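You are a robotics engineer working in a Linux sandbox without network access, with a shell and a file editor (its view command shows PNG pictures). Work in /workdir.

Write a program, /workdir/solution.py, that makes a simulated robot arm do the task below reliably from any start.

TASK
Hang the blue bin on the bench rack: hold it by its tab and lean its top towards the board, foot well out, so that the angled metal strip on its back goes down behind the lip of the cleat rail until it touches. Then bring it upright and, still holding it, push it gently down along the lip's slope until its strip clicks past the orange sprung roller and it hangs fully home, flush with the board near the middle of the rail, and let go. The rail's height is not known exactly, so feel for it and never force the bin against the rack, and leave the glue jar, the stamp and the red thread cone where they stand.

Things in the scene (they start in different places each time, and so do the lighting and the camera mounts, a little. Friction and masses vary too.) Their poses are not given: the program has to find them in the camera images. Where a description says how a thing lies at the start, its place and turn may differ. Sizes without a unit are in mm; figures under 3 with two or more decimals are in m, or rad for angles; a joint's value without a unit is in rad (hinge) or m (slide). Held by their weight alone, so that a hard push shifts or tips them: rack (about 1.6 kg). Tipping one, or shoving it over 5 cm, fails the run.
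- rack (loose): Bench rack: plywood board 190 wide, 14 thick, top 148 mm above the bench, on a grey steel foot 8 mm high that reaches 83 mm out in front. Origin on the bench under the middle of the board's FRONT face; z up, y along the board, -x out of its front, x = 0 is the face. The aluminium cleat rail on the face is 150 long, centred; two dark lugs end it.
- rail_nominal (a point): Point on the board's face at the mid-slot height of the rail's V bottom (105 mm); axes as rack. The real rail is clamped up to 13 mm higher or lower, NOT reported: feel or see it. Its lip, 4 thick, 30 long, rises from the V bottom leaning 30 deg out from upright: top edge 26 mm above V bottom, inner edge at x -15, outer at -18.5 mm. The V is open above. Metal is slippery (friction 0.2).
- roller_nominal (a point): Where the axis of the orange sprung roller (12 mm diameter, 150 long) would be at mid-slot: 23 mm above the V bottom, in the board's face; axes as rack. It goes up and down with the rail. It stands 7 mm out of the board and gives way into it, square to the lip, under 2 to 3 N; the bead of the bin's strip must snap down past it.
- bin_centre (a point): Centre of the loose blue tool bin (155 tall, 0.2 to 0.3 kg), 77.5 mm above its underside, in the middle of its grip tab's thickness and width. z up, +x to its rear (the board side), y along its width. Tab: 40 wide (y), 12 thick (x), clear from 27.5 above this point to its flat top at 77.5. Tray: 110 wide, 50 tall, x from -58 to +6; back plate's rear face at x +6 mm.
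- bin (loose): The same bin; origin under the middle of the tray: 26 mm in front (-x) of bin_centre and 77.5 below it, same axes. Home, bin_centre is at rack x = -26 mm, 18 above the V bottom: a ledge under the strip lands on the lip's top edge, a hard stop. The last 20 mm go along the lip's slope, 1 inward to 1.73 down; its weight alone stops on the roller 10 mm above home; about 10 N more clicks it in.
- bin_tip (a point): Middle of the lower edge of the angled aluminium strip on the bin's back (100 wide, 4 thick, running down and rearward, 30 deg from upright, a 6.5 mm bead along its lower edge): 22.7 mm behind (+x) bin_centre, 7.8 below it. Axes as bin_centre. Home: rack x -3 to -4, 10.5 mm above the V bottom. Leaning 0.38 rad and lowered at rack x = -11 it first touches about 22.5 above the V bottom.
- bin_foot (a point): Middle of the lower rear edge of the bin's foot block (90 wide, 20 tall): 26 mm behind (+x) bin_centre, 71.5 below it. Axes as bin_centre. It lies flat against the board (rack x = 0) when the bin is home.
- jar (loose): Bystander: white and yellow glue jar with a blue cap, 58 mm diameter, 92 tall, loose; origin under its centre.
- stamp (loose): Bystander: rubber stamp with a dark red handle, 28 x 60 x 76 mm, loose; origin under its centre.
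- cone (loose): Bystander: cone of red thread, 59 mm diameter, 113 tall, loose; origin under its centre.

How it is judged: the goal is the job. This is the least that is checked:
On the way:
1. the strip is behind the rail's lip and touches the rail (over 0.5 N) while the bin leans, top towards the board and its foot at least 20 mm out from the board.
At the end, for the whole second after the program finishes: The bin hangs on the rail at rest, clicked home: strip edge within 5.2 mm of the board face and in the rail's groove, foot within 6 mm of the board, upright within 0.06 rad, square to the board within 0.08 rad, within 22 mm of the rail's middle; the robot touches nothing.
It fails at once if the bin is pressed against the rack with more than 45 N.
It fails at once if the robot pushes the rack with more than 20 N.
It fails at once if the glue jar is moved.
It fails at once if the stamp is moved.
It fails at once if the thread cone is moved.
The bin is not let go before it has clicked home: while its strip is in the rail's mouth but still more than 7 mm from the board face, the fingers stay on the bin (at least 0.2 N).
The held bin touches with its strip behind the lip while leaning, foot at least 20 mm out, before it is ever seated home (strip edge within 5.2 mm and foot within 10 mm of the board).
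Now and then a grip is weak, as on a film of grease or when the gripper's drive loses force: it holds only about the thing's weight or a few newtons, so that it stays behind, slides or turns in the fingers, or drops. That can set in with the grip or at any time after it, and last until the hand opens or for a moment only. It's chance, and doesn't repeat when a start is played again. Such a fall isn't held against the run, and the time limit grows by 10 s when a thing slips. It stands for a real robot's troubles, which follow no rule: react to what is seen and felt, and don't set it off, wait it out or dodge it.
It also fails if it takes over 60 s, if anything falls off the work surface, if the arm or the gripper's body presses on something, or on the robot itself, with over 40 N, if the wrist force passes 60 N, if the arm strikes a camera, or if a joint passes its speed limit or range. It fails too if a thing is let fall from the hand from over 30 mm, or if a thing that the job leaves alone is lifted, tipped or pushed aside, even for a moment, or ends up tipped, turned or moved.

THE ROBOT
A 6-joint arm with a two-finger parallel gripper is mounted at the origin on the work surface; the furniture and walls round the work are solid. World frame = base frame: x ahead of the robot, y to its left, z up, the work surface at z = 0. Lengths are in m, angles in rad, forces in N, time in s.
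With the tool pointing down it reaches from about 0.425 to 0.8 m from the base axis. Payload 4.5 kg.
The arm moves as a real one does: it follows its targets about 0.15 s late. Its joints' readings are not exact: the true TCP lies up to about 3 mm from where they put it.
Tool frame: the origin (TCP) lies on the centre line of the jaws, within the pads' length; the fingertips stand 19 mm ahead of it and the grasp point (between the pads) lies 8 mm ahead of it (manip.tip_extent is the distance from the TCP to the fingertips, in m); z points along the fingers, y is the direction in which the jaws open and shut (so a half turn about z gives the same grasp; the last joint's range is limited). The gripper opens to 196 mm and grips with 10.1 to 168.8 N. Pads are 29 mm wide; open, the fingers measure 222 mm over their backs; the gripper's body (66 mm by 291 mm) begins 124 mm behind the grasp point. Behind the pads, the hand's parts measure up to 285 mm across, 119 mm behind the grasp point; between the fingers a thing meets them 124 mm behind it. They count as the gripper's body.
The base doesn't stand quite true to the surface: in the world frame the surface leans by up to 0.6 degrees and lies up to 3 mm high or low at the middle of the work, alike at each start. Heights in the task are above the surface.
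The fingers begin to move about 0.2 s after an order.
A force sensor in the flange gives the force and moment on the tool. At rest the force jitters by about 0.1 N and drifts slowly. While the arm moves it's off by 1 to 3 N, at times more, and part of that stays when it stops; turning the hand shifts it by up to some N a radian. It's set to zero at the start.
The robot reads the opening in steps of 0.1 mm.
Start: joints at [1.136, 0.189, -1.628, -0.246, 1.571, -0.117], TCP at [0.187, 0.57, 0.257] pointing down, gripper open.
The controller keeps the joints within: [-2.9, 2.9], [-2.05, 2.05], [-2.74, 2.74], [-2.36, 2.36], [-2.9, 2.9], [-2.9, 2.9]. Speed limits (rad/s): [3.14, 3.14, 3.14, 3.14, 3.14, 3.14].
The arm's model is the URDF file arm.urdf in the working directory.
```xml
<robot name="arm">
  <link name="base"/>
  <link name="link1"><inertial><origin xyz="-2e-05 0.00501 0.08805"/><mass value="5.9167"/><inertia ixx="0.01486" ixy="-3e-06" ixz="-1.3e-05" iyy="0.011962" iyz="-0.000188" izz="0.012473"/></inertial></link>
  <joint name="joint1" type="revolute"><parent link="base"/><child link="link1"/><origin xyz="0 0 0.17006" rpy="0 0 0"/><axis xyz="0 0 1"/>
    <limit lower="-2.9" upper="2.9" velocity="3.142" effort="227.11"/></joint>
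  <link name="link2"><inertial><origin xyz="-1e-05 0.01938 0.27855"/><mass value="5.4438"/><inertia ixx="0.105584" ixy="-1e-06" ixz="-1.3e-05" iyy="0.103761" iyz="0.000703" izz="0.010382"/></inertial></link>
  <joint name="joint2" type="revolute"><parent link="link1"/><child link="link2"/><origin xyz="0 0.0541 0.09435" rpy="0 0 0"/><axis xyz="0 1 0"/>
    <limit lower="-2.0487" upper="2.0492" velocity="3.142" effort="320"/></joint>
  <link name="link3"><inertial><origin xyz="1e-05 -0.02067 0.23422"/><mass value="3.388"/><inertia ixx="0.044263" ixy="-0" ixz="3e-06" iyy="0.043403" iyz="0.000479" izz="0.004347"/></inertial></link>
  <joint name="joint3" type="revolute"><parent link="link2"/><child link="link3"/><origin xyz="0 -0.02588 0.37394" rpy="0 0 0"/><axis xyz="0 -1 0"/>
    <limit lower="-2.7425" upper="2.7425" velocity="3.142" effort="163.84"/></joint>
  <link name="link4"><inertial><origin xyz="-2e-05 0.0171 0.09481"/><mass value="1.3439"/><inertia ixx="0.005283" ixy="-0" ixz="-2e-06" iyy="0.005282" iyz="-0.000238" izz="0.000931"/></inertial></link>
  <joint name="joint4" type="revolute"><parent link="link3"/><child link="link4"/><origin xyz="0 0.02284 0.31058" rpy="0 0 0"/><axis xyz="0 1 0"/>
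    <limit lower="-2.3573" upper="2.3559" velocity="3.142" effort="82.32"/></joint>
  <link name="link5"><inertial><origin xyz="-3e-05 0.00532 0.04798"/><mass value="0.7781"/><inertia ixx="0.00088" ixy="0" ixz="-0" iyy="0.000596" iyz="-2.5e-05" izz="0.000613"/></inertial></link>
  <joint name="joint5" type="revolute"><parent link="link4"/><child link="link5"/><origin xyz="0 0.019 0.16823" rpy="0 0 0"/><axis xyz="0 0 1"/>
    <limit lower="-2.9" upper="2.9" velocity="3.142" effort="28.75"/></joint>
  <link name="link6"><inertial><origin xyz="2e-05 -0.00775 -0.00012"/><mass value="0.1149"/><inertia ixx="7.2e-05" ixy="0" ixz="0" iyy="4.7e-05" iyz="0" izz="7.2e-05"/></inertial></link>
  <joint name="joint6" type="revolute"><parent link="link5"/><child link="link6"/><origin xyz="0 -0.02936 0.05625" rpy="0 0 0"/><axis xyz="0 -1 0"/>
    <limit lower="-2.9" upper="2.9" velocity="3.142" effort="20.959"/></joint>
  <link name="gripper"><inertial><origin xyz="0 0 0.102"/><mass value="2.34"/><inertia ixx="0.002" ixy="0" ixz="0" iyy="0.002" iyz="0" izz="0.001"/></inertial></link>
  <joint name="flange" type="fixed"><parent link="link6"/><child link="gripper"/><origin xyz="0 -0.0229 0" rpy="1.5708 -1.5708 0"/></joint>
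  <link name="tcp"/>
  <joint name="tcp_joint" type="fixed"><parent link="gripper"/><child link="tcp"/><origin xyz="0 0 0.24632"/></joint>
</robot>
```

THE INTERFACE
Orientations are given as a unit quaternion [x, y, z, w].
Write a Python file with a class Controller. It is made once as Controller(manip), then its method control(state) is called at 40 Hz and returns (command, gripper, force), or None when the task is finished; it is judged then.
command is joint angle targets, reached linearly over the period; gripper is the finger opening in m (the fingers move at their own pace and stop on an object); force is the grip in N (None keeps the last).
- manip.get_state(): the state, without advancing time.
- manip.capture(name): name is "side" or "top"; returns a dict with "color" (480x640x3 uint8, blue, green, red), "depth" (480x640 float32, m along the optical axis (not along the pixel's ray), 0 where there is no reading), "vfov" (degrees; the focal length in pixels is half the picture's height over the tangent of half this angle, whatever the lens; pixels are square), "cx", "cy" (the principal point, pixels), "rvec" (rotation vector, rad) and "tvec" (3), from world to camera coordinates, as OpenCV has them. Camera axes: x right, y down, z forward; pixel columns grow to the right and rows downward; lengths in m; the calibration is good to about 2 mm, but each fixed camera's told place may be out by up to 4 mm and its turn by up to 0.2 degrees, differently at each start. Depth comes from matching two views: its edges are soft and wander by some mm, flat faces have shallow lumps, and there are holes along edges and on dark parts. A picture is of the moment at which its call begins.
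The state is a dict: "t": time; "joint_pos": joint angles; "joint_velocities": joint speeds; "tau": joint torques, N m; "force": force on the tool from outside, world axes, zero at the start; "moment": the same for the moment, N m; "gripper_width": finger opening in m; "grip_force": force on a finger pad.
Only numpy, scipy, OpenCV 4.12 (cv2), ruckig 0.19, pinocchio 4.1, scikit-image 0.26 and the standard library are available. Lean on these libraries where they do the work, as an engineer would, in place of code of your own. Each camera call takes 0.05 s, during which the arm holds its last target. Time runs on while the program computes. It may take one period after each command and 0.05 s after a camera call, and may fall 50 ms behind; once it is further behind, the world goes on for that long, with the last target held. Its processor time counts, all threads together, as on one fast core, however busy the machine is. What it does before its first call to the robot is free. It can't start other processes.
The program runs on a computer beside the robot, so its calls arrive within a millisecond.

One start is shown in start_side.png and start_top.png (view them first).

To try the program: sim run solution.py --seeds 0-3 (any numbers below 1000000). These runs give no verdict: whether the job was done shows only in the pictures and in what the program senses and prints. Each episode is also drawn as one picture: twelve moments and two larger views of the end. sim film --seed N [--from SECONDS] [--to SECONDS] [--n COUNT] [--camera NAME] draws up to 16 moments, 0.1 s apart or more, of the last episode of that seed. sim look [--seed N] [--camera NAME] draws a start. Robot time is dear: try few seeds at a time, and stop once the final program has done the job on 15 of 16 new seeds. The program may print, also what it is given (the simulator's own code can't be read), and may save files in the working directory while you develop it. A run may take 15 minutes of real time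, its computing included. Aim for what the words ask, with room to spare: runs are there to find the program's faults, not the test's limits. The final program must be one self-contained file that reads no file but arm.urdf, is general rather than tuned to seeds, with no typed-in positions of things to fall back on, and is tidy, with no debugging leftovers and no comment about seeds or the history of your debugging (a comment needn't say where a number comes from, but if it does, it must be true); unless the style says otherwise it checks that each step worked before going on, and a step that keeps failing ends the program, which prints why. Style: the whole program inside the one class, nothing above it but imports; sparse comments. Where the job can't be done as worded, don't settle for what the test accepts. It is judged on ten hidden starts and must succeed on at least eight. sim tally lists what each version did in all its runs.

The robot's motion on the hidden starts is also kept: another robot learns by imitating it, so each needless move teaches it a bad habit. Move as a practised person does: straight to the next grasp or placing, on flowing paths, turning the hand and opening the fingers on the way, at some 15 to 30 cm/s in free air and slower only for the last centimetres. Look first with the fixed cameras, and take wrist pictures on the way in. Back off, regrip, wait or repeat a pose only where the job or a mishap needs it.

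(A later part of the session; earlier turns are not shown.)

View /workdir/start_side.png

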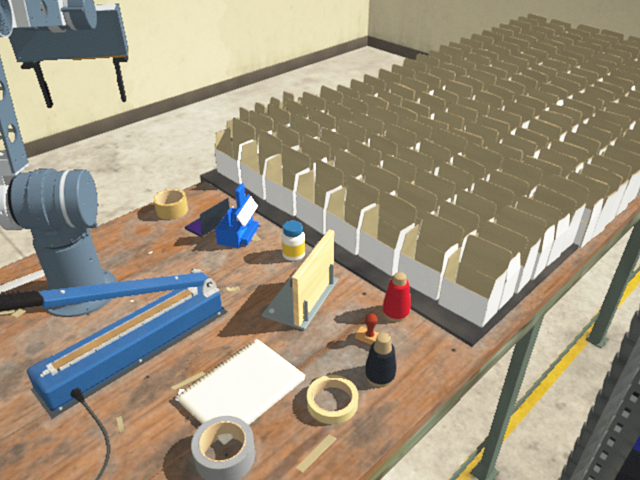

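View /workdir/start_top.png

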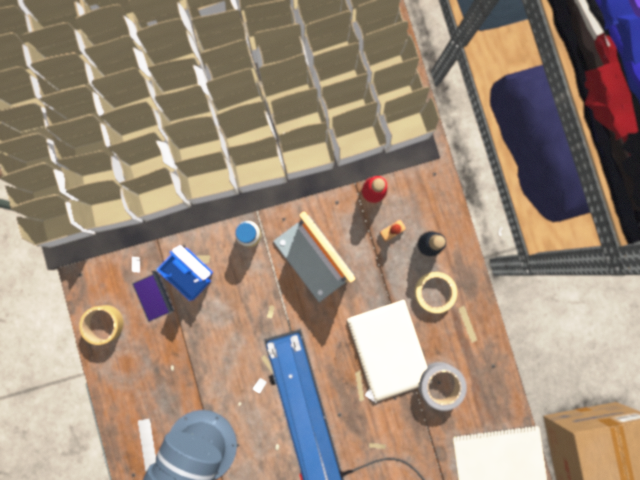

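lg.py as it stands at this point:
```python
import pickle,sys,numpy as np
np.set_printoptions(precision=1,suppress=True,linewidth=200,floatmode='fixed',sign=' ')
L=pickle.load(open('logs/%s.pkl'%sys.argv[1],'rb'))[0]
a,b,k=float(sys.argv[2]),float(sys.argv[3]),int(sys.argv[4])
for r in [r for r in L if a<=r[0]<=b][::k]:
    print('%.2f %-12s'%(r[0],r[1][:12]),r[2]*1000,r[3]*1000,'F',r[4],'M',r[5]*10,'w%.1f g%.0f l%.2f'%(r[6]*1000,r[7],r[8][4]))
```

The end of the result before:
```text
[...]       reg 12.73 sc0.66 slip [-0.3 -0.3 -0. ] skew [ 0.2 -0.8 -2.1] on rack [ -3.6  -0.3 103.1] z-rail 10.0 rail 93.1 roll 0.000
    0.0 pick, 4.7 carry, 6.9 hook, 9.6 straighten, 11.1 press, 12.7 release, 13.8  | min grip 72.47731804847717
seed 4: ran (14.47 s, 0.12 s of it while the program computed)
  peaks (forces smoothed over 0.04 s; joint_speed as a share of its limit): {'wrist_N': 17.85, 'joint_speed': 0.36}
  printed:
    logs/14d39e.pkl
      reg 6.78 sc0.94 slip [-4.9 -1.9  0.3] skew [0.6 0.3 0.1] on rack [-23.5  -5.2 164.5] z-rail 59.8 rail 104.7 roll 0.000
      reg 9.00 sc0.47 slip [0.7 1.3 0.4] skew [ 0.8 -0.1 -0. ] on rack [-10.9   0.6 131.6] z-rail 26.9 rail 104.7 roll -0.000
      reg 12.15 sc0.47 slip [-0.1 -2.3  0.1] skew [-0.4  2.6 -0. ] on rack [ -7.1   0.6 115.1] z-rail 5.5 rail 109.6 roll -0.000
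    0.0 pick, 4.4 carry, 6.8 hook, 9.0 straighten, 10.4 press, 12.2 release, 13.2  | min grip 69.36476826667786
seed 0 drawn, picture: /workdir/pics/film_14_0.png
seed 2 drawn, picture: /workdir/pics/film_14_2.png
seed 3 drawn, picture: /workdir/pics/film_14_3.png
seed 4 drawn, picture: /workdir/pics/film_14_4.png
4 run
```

```bash
cd /workdir; cat > v2.py <<'E'
import pickle,sys,cv2,numpy as np
rows=[]
for n in sys.argv[1:]:
    L,S,R=pickle.load(open('logs/%s.pkl'%n,'rb')); r=[]
    for t,c,v in [s for s in S if s[1]=='side'][-4:]:
        p=v.T@R@[-.03,0,.12,1]; u=(p[:2]/p[2]*v.f+v.c).astype(int)
        r.append(cv2.resize(v.color[u[1]-55:u[1]+55,u[0]-55:u[0]+55],None,fx=4,fy=4,interpolation=cv2.INTER_CUBIC))
    rows.append(np.hstack(r))
cv2.imwrite('pics/r.png',np.vstack(rows))
E
python3 v2.py dcf729 639cdc 572955 14d39e; python3 lg.py 14d39e 7.3 13 3
```

View /workdir/pics/r.png

```text
7.30 hook/sweep   [-10.0  -0.1 139.0] [-11.1  -1.2 148.7] F [-1.3  2.2 -1.7] M [  0.9 -14.5  -0.5] w11.7 g80 l0.39
7.38 hook/sweep   [ -9.8  -0.0 136.4] [-10.5  -0.7 143.8] F [-2.0  1.4 -2.5] M [  0.7 -14.2  -0.5] w11.7 g80 l0.39
7.45 hook/sweep   [ -9.8  -0.0 134.5] [-10.1  -0.4 139.9] F [-1.9  1.0 -2.8] M [  0.5 -14.3  -0.3] w11.7 g80 l0.39
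7.53 hook/sweep   [ -9.8  -0.0 133.7] [ -9.9  -0.2 137.1] F [-2.0  1.4 -2.4] M [  0.6 -14.0  -0.3] w11.7 g80 l0.39
7.60 hook/lower   [ -9.8   0.0 133.5] [ -9.9  -0.1 135.2] F [-2.2  1.5 -2.7] M [  0.6 -14.0  -0.3] w11.7 g80 l0.39
7.67 hook/lower   [ -9.8   0.0 132.9] [ -9.8  -0.1 134.2] F [-2.1  1.3 -2.7] M [  0.5 -14.0  -0.2] w11.7 g80 l0.39
7.75 hook/lower   [ -9.8   0.0 132.3] [ -9.7  -0.0 133.7] F [-2.1  1.7 -2.4] M [  0.7 -13.7  -0.2] w11.7 g80 l0.39
7.83 hook/lower   [ -9.8   0.0 131.7] [ -9.7   0.0 133.2] F [-2.3  2.0 -1.2] M [ -0.0 -10.2  -0.6] w11.7 g80 l0.39
7.90 hook/feel    [ -9.9   0.0 131.7] [ -9.9   0.1 132.7] F [-5.2  1.9  2.1] M [-1.8 -0.0 -1.2] w11.7 g80 l0.39
7.97 hook/feel    [-10.1   0.0 131.8] [-10.1   0.3 132.2] F [-6.7  1.4  3.0] M [-2.0  5.0 -1.6] w11.7 g80 l0.39
8.05 hook/feel    [-10.5   0.0 132.0] [-10.3   0.3 131.9] F [-6.6  1.8  2.7] M [-1.8  4.8 -1.7] w11.7 g80 l0.39
8.12 hook/feel    [-10.7   0.0 132.1] [-10.6   0.3 131.6] F [-6.2  1.3  2.4] M [-1.8  4.1 -1.6] w11.7 g80 l0.39
8.20 hook/feel    [-11.0   0.0 132.2] [-10.9   0.3 131.4] F [-6.3  2.0  1.7] M [-1.2  3.3 -1.8] w11.7 g80 l0.39
8.28 hook/feel    [-11.3   0.0 132.3] [-11.2   0.3 131.1] F [-6.1  2.2  1.1] M [-0.3  0.9 -1.8] w11.7 g80 l0.39
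8.35 hook/feel    [-11.5   0.0 132.3] [-11.3   0.3 131.3] F [-4.8  1.9 -1.1] M [ 0.8 -5.5 -1.5] w11.7 g80 l0.39
8.43 hook/feel    [-11.6   0.0 132.1] [-11.3   0.1 131.5] F [-3.6  1.7 -1.5] M [  0.9 -10.0  -0.9] w11.7 g80 l0.39
8.50 hook/feel    [-11.6   0.0 131.8] [-11.2  -0.0 131.8] F [-2.8  1.5 -2.0] M [  0.7 -12.8  -0.4] w11.7 g80 l0.39
8.57 hook/feel    [-11.6   0.0 131.5] [-11.2  -0.1 131.8] F [-2.2  1.7 -2.4] M [  0.7 -13.8  -0.4] w11.7 g80 l0.39
8.65 hook/feel    [-11.6   0.0 131.2] [-11.4  -0.1 131.7] F [-1.8  1.7 -2.3] M [  0.7 -13.9  -0.3] w11.7 g80 l0.39
8.72 hook/feel    [-11.6   0.0 130.9] [-11.5  -0.1 131.5] F [-2.0  1.5 -2.0] M [  0.5 -13.3  -0.3] w11.7 g80 l0.39
8.80 hook/feel    [-11.6   0.0 130.6] [-11.6  -0.1 131.2] F [-2.2  1.6 -1.6] M [  0.5 -11.8  -0.5] w11.7 g80 l0.39
8.88 hook/feel    [-11.6   0.0 130.4] [-11.7  -0.1 131.0] F [-2.4  1.2 -1.2] M [ 0.1 -9.7 -0.6] w11.7 g80 l0.39
8.95 hook/feel    [-11.6   0.0 130.3] [-11.7  -0.1 130.7] F [-3.1  1.2 -0.3] M [-0.2 -7.5 -1.0] w11.7 g80 l0.39
9.07 straighten/f [-10.8   0.7 131.4] [-10.9   0.6 131.4] F [-3.5  1.1 -0.4] M [-0.3 -5.2 -1.2] w11.7 g80 l0.39
9.15 straighten/f [-10.9   0.7 131.4] [-10.9   0.6 131.4] F [-4.2  1.4  0.0] M [-0.4 -4.3 -1.2] w11.7 g80 l0.38
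9.22 straighten/f [-10.9   0.7 131.4] [-11.0   0.7 131.3] F [-3.3  1.1  0.2] M [-1.7 -5.4 -0.6] w11.7 g80 l0.37
9.30 straighten/f [-10.9   0.7 131.4] [-11.0   0.7 131.2] F [-3.3  0.7 -0.6] M [-1.2 -5.8 -0.7] w11.7 g80 l0.36
9.38 straighten/f [-10.9   0.7 131.4] [-11.0   0.7 131.2] F [-3.5  1.0 -0.9] M [-0.6 -6.1 -0.9] w11.7 g80 l0.34
9.45 straighten/f [-10.9   0.7 131.4] [-11.0   0.7 131.2] F [-2.8  1.3 -0.9] M [-0.4 -6.9 -0.9] w11.7 g80 l0.31
9.53 straighten/f [-10.8   0.7 131.2] [-10.9   0.7 131.2] F [-2.9  1.3 -1.6] M [-0.1 -6.7 -0.9] w11.7 g80 l0.29
9.60 straighten/f [-10.7   0.7 131.2] [-10.8   0.8 131.2] F [-3.1  1.2 -1.5] M [-0.2 -6.2 -0.8] w11.7 g80 l0.26
9.68 straighten/f [-10.6   0.7 131.1] [-10.7   0.8 131.1] F [-3.2  1.5 -1.5] M [ 0.0 -5.1 -0.8] w11.7 g80 l0.22
9.75 straighten/f [-10.6   0.7 130.9] [-10.6   0.8 131.1] F [-3.3  1.4 -1.3] M [-0.0 -4.0 -0.8] w11.7 g80 l0.19
9.82 straighten/f [-10.5   0.7 130.8] [-10.5   0.8 131.0] F [-3.1  1.1 -1.6] M [-0.4 -2.6 -0.8] w11.7 g80 l0.16
9.90 straighten/f [-10.4   0.7 130.7] [-10.5   0.9 130.9] F [-4.1  0.1 -1.5] M [-0.5 -1.3 -0.7] w11.7 g80 l0.12
9.97 straighten/f [-10.4   0.7 130.5] [-10.4   0.9 130.8] F [-3.3  1.6 -1.5] M [-0.1 -1.0 -0.7] w11.7 g80 l0.09
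10.05 straighten/f [-10.4   0.7 130.3] [-10.3   0.9 130.7] F [-4.5  0.3 -2.5] M [-0.2 -0.4 -0.7] w11.7 g80 l0.07
10.12 straighten/f [-10.4   0.7 130.1] [-10.3   0.9 130.5] F [-3.6  0.7 -1.5] M [-0.3 -0.2 -0.6] w11.7 g80 l0.04
10.20 straighten/f [-10.4   0.7 129.8] [-10.3   0.9 130.4] F [-4.4  2.1 -1.9] M [ 0.4  0.0 -0.5] w11.7 g80 l0.03
10.28 straighten/f [-10.4   0.7 129.6] [-10.3   0.9 130.2] F [-3.5  0.7 -2.4] M [ 0.5 -0.3 -0.3] w11.7 g80 l0.01
10.35 straighten/f [-10.4   0.7 129.4] [-10.4   0.9 130.0] F [-3.3  1.4 -3.1] M [ 0.4 -0.1 -0.2] w11.7 g80 l0.00
10.43 straighten/f [-10.5   0.7 129.2] [-10.5   0.9 129.8] F [-3.2  0.9 -2.8] M [ 0.4  0.4 -0.3] w11.7 g80 l0.00
10.50 press/feel   [-10.2   0.7 128.6] [-10.5   0.8 129.6] F [-3.2  1.0 -2.3] M [ 0.5  0.8 -0.1] w11.7 g80 l0.00
10.57 press/feel   [ -9.9   0.7 128.0] [-10.4   0.8 129.3] F [-3.6  1.5 -2.5] M [ 0.7  1.3 -0.3] w11.7 g80 l0.00
10.65 press/feel   [ -9.6   0.7 127.4] [-10.3   0.8 128.9] F [-4.6  1.1 -1.8] M [-0.1  6.2 -1.3] w11.7 g80 l0.00
10.72 press/feel   [ -9.5   0.7 126.8] [-10.1   0.8 128.7] F [-6.4  0.5 -1.4] M [-1.1 11.0 -1.6] w11.7 g80 l0.00
10.80 press/feel   [ -9.4   0.7 126.2] [ -9.9   1.0 128.3] F [-5.7  1.2 -1.5] M [ 0.0 10.5 -1.7] w11.7 g80 l0.00
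10.88 press/feel   [ -9.3   0.7 125.6] [ -9.6   1.0 127.7] F [-5.7  1.2 -1.1] M [ 0.6  8.3 -1.8] w11.7 g80 l0.00
10.95 press/feel   [ -9.2   0.7 125.0] [ -9.3   1.0 127.1] F [-5.0  1.7 -0.7] M [ 0.9  5.8 -2.0] w11.7 g80 l0.00
11.03 press/feel   [ -9.0   0.7 124.4] [ -9.0   1.0 126.5] F [-3.9  1.3 -0.2] M [ 1.0  2.9 -1.9] w11.7 g80 l0.00
11.10 press/feel   [ -8.7   0.7 123.8] [ -8.7   1.0 125.9] F [-3.3  1.3  0.2] M [ 0.9  0.1 -2.0] w11.7 g80 l0.00
11.18 press/feel   [ -8.4   0.7 123.2] [ -8.4   1.1 125.4] F [-2.4  1.5  0.9] M [ 0.9 -2.5 -1.9] w11.7 g80 l0.00
11.25 press/feel   [ -8.0   0.7 122.6] [ -8.1   1.0 124.7] F [-2.0  1.3  1.0] M [ 1.7 -4.7 -1.9] w11.7 g80 l0.00
11.32 press/feel   [ -7.7   0.7 122.0] [ -7.7   0.9 124.1] F [-1.2  1.3  1.1] M [ 2.4 -6.8 -1.8] w11.7 g80 l0.00
11.40 press/feel   [ -7.3   0.7 121.4] [ -7.4   0.9 123.4] F [-0.9  1.6  1.6] M [ 2.5 -8.7 -1.7] w11.7 g80 l0.00
11.47 press/feel   [ -6.9   0.7 120.8] [ -7.0   0.8 122.8] F [-0.1  1.9  1.9] M [  2.6 -10.6  -1.6] w11.7 g80 l0.00
11.55 press/feel   [ -6.4   0.7 120.2] [ -6.7   0.7 122.1] F [ 0.7  1.7  1.7] M [  2.5 -12.5  -1.5] w11.7 g80 l0.00
11.62 press/feel   [ -5.8   0.7 119.6] [ -6.3   0.6 121.5] F [ 1.2  1.8  1.6] M [  2.5 -13.9  -1.4] w11.7 g80 l0.00
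11.70 press/feel   [ -5.3   0.7 119.0] [ -5.9   0.6 120.7] F [ 1.8  1.9  1.5] M [  2.4 -15.6  -1.4] w11.7 g80 l0.00
11.78 press/feel   [ -4.8   0.7 118.4] [ -5.7   0.5 119.8] F [ 1.1  2.1  0.6] M [  1.9 -13.2  -0.7] w11.7 g80 l0.00
11.85 press/feel   [ -4.6   0.7 117.8] [ -5.4   0.4 118.9] F [ 1.4  1.7  0.7] M [  1.2 -13.1  -0.5] w11.7 g80 l0.00
11.93 press/feel   [ -4.4   0.7 117.2] [ -5.0   0.4 118.2] F [ 0.6  1.3  1.8] M [ 0.1 -9.5 -1.0] w11.7 g80 l0.00
12.00 press/feel   [ -4.3   0.7 116.6] [ -4.7   0.4 117.8] F [-1.3  1.2  4.3] M [-1.7 -1.7 -1.5] w11.7 g80 l0.00
12.07 press/feel   [ -4.3   0.7 116.0] [ -4.4   0.6 117.5] F [-4.0  0.8  8.6] M [-4.0  7.4 -2.2] w11.7 g80 l0.00
12.15 release/wait [ -7.2   0.6 115.1] [ -7.1   0.6 115.1] F [-9.3 -0.9 15.4] M [-10.3  23.8  -2.9] w11.7 g80 l-0.00
12.28 release/wait [ -7.2   0.6 115.1] [ -7.0   0.7 115.0] F [-8.7 -0.3 15.0] M [-9.9 22.1 -2.6] w11.7 g80 l-0.00
12.35 release/wait [ -7.2   0.6 115.1] [ -7.0   0.7 115.0] F [-9.0 -0.4 14.9] M [-10.0  22.3  -2.7] w11.7 g80 l-0.00
12.43 release/wait [ -7.2   0.6 115.1] [ -7.1   0.6 114.9] F [-2.7  1.7 -1.1] M [ 0.9  0.2 -0.2] w13.3 g0 l-0.00
12.50 release/swee [ -7.2   0.6 115.3] [ -7.5   0.5 114.5] F [-3.1  1.5 -0.2] M [ 0.5  0.9 -0.2] w20.1 g0 l-0.00
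12.57 release/swee [ -7.2   0.6 117.8] [ -7.6   0.5 114.5] F [-3.0  1.9  0.2] M [ 0.7  0.5 -0.1] w21.6 g0 l-0.00
12.65 release/swee [ -7.2   0.6 124.3] [ -8.1   0.3 114.2] F [-3.0  2.1 -0.5] M [ 0.7  0.5 -0.1] w21.9 g0 l-0.00
12.72 release/swee [ -7.2   0.6 134.8] [ -8.6   0.1 116.2] F [-3.1  1.7 -2.0] M [ 0.6  0.7 -0.2] w21.9 g0 l-0.00
12.80 release/swee [ -7.2   0.6 148.4] [ -8.4   0.2 122.6] F [-2.6  0.9 -2.4] M [ 0.4  0.7 -0.2] w22.0 g0 l-0.00
12.88 release/swee [ -7.2   0.6 161.9] [ -8.0   0.4 132.7] F [-3.4  1.8 -1.3] M [ 0.6  0.9 -0.1] w22.0 g0 l-0.00
12.95 release/swee [ -7.2   0.6 171.9] [ -7.7   0.5 145.3] F [-2.8  1.1 -0.3] M [ 0.5  0.8 -0.3] w22.0 g0 l-0.00
```

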